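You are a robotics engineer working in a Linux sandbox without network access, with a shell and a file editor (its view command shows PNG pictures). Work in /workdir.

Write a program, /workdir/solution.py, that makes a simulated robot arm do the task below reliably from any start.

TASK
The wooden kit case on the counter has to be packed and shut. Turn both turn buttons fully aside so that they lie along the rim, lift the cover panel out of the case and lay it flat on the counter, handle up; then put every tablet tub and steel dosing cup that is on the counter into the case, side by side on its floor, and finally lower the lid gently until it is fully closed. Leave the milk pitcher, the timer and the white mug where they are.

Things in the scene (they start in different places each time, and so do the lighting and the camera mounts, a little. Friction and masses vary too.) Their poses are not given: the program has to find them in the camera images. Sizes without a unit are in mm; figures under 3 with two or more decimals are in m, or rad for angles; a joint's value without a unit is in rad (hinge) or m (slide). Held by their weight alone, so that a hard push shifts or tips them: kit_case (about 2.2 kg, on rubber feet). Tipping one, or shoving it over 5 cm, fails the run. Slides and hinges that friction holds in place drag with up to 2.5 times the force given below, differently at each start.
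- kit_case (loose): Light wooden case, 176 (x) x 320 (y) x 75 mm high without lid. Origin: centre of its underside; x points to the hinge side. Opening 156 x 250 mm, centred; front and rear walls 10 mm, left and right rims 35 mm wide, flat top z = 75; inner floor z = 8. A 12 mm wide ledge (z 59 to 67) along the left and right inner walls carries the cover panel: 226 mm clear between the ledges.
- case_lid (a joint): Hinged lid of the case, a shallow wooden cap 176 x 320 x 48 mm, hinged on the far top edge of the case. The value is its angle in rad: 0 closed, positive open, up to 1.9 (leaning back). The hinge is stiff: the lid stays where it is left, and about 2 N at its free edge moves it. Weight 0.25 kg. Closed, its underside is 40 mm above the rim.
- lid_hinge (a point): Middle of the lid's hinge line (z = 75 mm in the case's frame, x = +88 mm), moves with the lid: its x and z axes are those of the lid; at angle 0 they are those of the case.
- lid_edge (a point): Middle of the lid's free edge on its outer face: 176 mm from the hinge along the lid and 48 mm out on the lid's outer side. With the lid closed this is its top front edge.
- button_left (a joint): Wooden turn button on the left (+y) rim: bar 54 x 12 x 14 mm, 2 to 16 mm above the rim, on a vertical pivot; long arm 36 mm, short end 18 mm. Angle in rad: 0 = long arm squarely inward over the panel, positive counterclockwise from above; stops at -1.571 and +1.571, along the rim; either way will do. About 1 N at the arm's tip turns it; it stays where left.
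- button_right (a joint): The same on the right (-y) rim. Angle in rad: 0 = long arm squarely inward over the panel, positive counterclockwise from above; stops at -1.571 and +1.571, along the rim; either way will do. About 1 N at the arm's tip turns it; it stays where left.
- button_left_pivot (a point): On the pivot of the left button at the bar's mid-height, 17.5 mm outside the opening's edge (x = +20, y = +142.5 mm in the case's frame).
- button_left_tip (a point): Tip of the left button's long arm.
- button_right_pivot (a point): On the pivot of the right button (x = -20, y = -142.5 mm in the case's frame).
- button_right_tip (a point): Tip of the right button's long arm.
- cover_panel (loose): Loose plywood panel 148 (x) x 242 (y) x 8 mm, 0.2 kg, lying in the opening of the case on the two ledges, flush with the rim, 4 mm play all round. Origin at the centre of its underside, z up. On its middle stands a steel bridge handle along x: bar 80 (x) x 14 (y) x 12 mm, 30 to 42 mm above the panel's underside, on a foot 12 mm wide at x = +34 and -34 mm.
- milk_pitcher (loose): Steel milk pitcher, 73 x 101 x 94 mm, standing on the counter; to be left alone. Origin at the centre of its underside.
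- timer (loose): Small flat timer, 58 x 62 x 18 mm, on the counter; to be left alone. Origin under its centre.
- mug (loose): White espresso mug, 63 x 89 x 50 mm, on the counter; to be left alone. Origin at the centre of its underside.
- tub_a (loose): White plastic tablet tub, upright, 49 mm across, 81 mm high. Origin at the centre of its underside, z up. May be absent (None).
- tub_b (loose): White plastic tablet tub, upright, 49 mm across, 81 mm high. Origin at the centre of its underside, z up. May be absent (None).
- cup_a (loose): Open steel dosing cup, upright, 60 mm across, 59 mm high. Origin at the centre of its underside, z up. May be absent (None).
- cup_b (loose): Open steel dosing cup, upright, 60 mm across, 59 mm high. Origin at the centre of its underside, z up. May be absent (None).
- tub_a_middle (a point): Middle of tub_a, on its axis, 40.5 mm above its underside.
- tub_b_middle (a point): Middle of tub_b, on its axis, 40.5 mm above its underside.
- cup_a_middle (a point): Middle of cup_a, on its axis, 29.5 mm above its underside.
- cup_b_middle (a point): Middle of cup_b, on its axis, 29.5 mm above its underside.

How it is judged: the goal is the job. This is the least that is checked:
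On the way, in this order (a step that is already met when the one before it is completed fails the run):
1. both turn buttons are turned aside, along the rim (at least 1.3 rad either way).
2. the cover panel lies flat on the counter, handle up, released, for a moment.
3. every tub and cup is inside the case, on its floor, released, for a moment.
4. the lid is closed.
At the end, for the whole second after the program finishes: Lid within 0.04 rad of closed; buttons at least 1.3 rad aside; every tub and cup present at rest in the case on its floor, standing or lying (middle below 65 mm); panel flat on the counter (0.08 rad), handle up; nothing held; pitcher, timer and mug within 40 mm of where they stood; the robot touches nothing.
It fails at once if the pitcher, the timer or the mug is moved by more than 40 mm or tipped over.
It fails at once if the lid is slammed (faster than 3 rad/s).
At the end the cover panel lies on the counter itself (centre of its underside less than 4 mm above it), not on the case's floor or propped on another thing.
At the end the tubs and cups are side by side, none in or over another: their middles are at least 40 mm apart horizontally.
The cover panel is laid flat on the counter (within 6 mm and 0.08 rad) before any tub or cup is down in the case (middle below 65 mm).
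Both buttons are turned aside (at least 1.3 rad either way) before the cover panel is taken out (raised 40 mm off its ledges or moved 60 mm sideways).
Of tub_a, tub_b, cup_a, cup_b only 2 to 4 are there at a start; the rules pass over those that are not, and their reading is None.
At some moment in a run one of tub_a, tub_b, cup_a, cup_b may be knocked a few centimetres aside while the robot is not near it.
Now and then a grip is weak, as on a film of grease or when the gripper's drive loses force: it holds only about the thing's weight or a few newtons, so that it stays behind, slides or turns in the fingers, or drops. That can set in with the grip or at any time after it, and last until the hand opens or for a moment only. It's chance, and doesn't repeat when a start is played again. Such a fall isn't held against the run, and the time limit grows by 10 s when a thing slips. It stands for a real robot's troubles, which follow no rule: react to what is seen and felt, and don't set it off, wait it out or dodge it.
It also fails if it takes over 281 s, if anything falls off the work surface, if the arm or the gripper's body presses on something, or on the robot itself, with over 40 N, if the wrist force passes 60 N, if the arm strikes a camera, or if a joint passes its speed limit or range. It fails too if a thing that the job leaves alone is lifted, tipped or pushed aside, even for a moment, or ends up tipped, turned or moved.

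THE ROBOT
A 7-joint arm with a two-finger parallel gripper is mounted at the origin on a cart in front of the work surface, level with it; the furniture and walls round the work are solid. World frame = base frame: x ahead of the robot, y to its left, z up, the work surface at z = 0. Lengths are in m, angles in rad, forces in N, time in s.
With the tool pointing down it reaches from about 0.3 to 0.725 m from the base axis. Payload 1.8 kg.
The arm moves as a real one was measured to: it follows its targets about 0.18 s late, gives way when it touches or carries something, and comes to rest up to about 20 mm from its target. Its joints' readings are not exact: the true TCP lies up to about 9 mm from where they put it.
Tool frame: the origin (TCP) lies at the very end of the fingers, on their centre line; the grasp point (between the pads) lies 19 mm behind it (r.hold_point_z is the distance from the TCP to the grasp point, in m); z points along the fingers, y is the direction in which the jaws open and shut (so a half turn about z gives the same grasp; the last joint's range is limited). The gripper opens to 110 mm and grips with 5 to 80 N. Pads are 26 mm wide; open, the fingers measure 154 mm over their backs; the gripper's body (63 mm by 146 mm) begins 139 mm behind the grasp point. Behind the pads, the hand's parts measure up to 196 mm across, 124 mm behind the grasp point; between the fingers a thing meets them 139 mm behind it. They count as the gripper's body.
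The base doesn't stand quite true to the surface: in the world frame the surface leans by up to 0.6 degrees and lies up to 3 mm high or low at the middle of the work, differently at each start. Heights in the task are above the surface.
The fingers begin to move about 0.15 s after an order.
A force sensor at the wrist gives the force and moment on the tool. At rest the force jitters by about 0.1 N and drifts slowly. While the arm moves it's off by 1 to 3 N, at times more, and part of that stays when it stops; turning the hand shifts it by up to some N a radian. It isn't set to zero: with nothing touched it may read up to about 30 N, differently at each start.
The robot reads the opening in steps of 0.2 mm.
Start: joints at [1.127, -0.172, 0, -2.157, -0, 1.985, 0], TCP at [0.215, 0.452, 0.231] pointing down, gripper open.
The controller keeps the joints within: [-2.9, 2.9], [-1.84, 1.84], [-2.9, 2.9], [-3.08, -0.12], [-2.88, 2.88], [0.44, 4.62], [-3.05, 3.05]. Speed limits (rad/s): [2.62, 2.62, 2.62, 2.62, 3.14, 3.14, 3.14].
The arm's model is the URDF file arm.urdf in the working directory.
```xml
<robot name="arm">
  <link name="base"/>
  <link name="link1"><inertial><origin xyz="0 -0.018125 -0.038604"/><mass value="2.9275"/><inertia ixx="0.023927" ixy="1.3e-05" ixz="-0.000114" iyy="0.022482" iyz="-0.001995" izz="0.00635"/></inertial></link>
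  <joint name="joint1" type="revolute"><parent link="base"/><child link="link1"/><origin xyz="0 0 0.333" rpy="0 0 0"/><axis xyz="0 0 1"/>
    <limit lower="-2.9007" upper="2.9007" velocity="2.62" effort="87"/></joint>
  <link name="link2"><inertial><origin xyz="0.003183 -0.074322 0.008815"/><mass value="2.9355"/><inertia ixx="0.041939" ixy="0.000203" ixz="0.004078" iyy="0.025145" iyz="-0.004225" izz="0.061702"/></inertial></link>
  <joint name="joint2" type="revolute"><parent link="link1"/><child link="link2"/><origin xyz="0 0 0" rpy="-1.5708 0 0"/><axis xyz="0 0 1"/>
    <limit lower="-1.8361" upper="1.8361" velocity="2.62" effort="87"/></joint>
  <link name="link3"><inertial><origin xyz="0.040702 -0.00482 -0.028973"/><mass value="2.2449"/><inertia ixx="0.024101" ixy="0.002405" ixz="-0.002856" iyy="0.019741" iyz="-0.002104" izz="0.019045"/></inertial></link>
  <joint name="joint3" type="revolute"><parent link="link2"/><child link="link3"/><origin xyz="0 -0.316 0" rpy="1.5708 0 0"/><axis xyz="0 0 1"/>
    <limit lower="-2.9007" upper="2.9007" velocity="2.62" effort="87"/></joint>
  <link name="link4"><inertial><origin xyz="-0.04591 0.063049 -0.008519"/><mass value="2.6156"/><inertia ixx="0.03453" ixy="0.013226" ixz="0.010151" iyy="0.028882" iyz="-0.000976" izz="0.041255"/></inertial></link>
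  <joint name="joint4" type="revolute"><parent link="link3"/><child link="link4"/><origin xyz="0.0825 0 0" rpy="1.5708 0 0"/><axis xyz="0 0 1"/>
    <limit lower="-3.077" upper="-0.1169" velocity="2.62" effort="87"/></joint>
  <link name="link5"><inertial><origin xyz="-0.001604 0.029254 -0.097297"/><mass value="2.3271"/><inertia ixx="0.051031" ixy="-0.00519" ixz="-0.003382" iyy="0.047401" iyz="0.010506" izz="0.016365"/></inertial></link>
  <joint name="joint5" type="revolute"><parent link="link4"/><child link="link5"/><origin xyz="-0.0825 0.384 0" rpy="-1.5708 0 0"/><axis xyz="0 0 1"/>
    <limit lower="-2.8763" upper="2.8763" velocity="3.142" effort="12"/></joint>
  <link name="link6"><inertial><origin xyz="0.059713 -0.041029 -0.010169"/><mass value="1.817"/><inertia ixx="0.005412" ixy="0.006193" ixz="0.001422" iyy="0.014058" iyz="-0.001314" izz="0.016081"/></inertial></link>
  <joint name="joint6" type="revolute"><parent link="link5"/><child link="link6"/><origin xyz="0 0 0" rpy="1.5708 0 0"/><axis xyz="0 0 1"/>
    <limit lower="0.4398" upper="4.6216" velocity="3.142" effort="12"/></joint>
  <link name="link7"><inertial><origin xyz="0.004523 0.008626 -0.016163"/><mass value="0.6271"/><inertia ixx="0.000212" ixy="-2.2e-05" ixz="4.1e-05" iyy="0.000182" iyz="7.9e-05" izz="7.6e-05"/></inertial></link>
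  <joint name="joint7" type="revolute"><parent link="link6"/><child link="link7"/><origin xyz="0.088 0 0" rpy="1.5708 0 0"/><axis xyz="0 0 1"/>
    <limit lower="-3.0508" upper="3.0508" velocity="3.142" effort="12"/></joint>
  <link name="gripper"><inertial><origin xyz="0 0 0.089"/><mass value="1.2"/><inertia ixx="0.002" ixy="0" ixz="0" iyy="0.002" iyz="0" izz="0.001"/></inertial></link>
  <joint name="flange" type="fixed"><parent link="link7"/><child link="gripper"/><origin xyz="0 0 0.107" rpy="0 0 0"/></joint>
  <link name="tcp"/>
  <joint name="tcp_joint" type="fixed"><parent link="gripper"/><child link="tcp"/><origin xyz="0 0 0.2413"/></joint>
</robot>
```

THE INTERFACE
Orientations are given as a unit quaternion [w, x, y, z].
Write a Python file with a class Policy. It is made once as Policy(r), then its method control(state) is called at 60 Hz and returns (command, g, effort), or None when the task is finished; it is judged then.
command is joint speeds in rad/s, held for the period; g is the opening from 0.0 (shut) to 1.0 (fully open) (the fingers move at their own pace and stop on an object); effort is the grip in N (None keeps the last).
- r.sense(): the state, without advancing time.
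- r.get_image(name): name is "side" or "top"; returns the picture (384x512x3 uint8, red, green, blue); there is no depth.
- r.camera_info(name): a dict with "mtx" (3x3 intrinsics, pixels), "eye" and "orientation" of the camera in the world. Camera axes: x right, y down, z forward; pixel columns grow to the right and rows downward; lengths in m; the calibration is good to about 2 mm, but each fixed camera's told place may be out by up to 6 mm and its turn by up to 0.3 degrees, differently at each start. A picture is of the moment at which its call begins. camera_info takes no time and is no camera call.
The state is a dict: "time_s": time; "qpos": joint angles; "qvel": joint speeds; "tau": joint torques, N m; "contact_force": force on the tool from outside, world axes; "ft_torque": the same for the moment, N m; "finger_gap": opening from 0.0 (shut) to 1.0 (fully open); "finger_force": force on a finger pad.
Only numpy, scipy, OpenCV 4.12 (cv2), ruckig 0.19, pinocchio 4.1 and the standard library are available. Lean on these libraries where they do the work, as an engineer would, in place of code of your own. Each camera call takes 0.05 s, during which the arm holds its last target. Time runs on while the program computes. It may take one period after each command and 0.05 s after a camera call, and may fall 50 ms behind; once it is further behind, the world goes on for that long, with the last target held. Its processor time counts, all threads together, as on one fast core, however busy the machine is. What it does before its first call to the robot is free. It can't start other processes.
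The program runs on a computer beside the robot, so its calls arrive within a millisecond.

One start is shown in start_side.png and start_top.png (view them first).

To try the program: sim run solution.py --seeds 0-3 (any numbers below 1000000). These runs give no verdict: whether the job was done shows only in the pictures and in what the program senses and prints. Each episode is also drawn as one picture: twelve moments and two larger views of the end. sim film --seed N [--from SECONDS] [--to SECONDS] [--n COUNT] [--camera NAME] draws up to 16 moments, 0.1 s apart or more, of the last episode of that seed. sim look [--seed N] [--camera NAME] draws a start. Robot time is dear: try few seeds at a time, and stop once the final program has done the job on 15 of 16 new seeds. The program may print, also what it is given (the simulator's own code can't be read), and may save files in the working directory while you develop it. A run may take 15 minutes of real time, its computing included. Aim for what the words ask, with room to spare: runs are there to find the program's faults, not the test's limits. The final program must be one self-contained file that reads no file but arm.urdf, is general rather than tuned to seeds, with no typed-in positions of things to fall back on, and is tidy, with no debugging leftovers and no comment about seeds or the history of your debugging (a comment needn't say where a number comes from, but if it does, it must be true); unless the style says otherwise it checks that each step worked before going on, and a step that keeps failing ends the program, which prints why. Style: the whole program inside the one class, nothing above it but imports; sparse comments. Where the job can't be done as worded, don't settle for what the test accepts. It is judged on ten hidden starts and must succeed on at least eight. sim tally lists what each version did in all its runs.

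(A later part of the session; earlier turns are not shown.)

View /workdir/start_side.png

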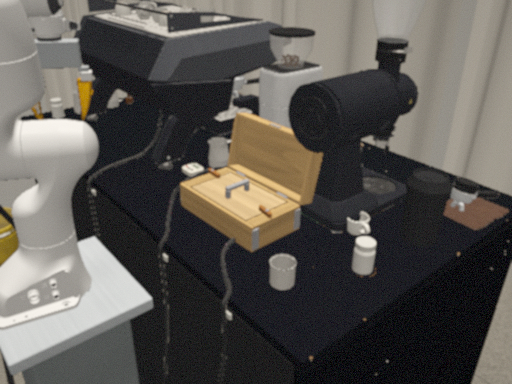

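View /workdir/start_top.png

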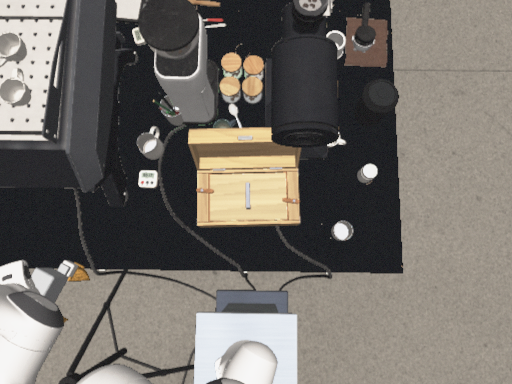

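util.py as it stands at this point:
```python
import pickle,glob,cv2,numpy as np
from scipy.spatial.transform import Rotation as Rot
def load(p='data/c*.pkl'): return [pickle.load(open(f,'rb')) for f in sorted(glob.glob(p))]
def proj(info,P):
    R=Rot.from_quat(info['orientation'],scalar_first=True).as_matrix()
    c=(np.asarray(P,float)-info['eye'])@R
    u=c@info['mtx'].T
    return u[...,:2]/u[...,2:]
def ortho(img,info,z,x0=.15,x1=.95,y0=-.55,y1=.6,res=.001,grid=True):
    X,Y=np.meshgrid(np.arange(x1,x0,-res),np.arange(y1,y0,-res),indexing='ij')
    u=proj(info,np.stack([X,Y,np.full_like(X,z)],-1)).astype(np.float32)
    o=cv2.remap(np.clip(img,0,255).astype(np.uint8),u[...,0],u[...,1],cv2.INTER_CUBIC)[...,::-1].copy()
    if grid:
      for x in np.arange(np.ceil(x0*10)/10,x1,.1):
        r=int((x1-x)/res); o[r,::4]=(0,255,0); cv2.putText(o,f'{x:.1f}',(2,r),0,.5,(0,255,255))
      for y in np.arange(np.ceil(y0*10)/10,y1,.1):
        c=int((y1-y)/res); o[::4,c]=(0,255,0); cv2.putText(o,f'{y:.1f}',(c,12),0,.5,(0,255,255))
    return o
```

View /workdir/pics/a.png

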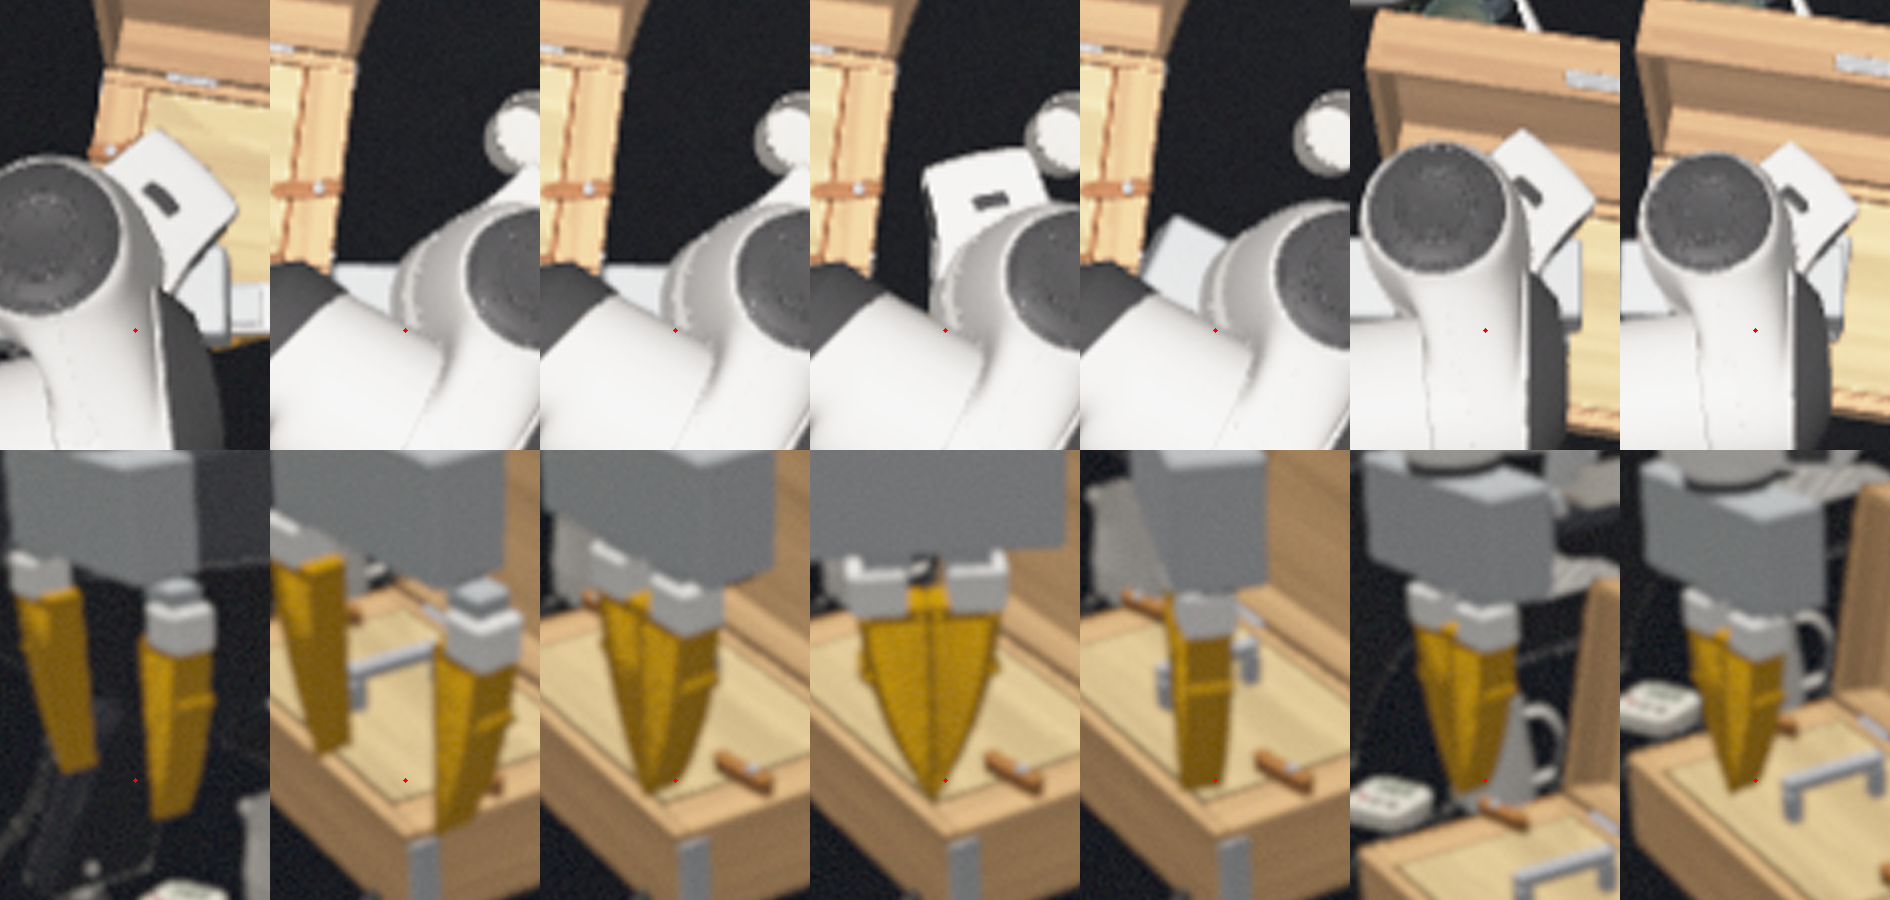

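```bash
cd /workdir; cat > an2.py <<'E'
from util import *
log,im,info=pickle.load(open('data/exp1.pkl','rb'))
np.set_printoptions(precision=4,suppress=True,linewidth=200)
t=np.array([s['time_s'] for s,_ in log]);q=np.array([s['qpos'] for s,_ in log]);v=np.array([s['qvel'] for s,_ in log]);c=np.array([c for _,c in log])
vv=np.gradient(q,t,axis=0)
from scipy.signal import savgol_filter as sg
a=sg(q,15,3,deriv=2,delta=1/60,axis=0)
print('noise',q[520:560].std(0)*1e3,v[520:560].std(0))
for j in (0,1,3,5,6):
  for d in range(0,9,1):
    e=np.roll(c[:,j],d)-q[:,j];m=(abs(vv[:,j])>.015)&(t<40)&(t>.3)
    A=np.c_[vv[:,j],np.sign(vv[:,j]),np.ones(len(t)),a[:,j]][m]
    x=np.linalg.lstsq(A,e[m],rcond=None)[0];print(j,d,x,round(np.std(A@x-e[m])*1e3,2))
F=np.array([s['contact_force'] for s,_ in log]);M=np.array([s['ft_torque'] for s,_ in log])
print(F[2200:2260].round(1).T, M[2200:2380:10].T)
E
python3 an2.py
```

```text
noise [0.0083 0.015  0.012  0.0122 0.0108 0.0129 0.0097] [0.0012 0.0013 0.0014 0.0015 0.0013 0.0013 0.0015]
0 0 [ 0.177   0.0076 -0.0013  0.0176] 2.93
0 1 [ 0.1618  0.0074 -0.0013  0.0149] 2.72
0 2 [ 0.1463  0.0072 -0.0012  0.0124] 2.57
0 3 [ 0.1307  0.007  -0.0012  0.0102] 2.45
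0 4 [ 0.1149  0.0068 -0.0012  0.0082] 2.38
0 5 [ 0.0989  0.0067 -0.0011  0.0064] 2.33
0 6 [ 0.0828  0.0066 -0.0011  0.0049] 2.31
0 7 [ 0.0666  0.0065 -0.0011  0.0037] 2.3
0 8 [ 0.0503  0.0064 -0.0011  0.0027] 2.31
1 0 [ 0.2252  0.015  -0.0102  0.0268] 5.12
1 1 [ 0.2127  0.0149 -0.0102  0.0235] 5.04
1 2 [ 0.1997  0.0148 -0.0103  0.0203] 4.99
1 3 [ 0.1863  0.0147 -0.0103  0.0172] 4.97
1 4 [ 0.1724  0.0146 -0.0103  0.0143] 4.97
1 5 [ 0.1581  0.0145 -0.0103  0.0115] 4.99
1 6 [ 0.1434  0.0144 -0.0103  0.0089] 5.03
1 7 [ 0.1283  0.0143 -0.0103  0.0064] 5.07
1 8 [ 0.113   0.0142 -0.0103  0.0042] 5.12
3 0 [0.2171 0.0149 0.0005 0.029 ] 5.82
3 1 [0.2049 0.0146 0.0005 0.0254] 5.74
3 2 [0.1922 0.0144 0.0004 0.0219] 5.69
3 3 [0.179  0.0142 0.0004 0.0185] 5.65
3 4 [0.1653 0.014  0.0003 0.0153] 5.63
3 5 [0.1512 0.0138 0.0003 0.0123] 5.62
3 6 [0.1366 0.0137 0.0003 0.0095] 5.62
3 7 [0.1217 0.0136 0.0003 0.0069] 5.63
3 8 [0.1064 0.0134 0.0002 0.0045] 5.63
5 0 [0.1535 0.0182 0.0012 0.0224] 2.84
5 1 [0.1392 0.0182 0.0011 0.02  ] 2.77
5 2 [0.1246 0.0181 0.0011 0.0177] 2.71
5 3 [0.1099 0.0181 0.0011 0.0156] 2.66
5 4 [0.0949 0.018  0.001  0.0137] 2.63
5 5 [0.0798 0.018  0.001  0.0119] 2.61
5 6 [0.0646 0.0179 0.001  0.0103] 2.6
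5 7 [0.0492 0.0178 0.001  0.0089] 2.61
5 8 [0.0337 0.0177 0.001  0.0077] 2.62
6 0 [ 0.1896  0.0157 -0.0028  0.0135] 4.19
6 1 [ 0.1737  0.0156 -0.0028  0.0105] 4.15
6 2 [ 0.1577  0.0155 -0.0028  0.0078] 4.14
6 3 [ 0.1414  0.0154 -0.0028  0.0052] 4.15
6 4 [ 0.125   0.0154 -0.0028  0.003 ] 4.17
6 5 [ 0.1085  0.0154 -0.0028  0.001 ] 4.2
6 6 [ 0.0918  0.0154 -0.0028 -0.0008] 4.23
6 7 [ 0.0751  0.0154 -0.0028 -0.0023] 4.26
6 8 [ 0.0582  0.0154 -0.0028 -0.0035] 4.3
[[  8.2   8.3   8.2   8.2   8.3   8.    8.2   8.1   8.    7.9   7.8   8.1   8.1   8.6   8.7   8.4   8.4   8.6   8.7   8.9   8.7   8.2   8.    8.3   8.    7.9   8.2   8.4   8.6   8.8   8.6   8.6
    8.3   8.4   8.5   8.2   7.9   7.9   7.9   8.    7.8   8.1   7.7   7.5   7.6   7.5   7.7   7.7   8.    8.1   8.1   8.1   7.9   7.8   7.9   8.1   8.2   8.    8.    7.7]
 [ 11.6  11.9  11.7  11.7  11.8  11.8  12.1  12.   11.8  11.9  12.1  12.1  12.3  12.1  12.   12.   12.5  12.4  12.   11.9  12.   12.4  12.3  11.8  12.1  11.6  11.6  12.   12.2  12.5  12.6  12.8
   12.3  12.2  12.   12.3  12.5  12.6  12.7  12.6  12.4  12.7  12.8  12.6  12.5  12.6  12.7  12.4  12.2  11.9  11.9  12.   12.6  12.5  12.3  12.3  11.9  11.9  12.   11.9]
 [-21.8 -21.8 -21.8 -21.7 -21.6 -21.8 -21.7 -22.  -22.4 -22.2 -22.4 -22.4 -22.6 -22.3 -22.4 -22.3 -22.1 -22.3 -22.1 -22.  -22.  -22.1 -21.9 -22.1 -22.1 -22.1 -21.9 -21.9 -22.2 -22.2 -22.1 -22.2
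  -21.9 -22.1 -22.5 -22.  -22.  -22.  -22.  -22.3 -22.3 -22.2 -22.3 -22.1 -22.5 -22.2 -22.4 -22.3 -22.6 -22.1 -22.2 -22.3 -21.8 -22.  -22.  -21.9 -21.8 -21.8 -21.8 -21.6]] [[ 0.2023  0.215   0.2127  0.2339  0.2377  0.2202  0.2165  0.233   0.2175  0.2248  0.2276  0.2172  0.2289  0.2288  0.2288  0.2326  0.2354  0.2176]
 [-0.266  -0.2699 -0.2861 -0.2901 -0.2797 -0.2878 -0.2767 -0.2801 -0.2996 -0.2911 -0.2834 -0.2903 -0.2884 -0.2811 -0.2792 -0.2895 -0.2939 -0.2972]
 [-0.0458 -0.0527 -0.0585 -0.0646 -0.0484 -0.0462 -0.0543 -0.0517 -0.0494 -0.0646 -0.0543 -0.0612 -0.0545 -0.0523 -0.0467 -0.0508 -0.0558 -0.0569]]
```

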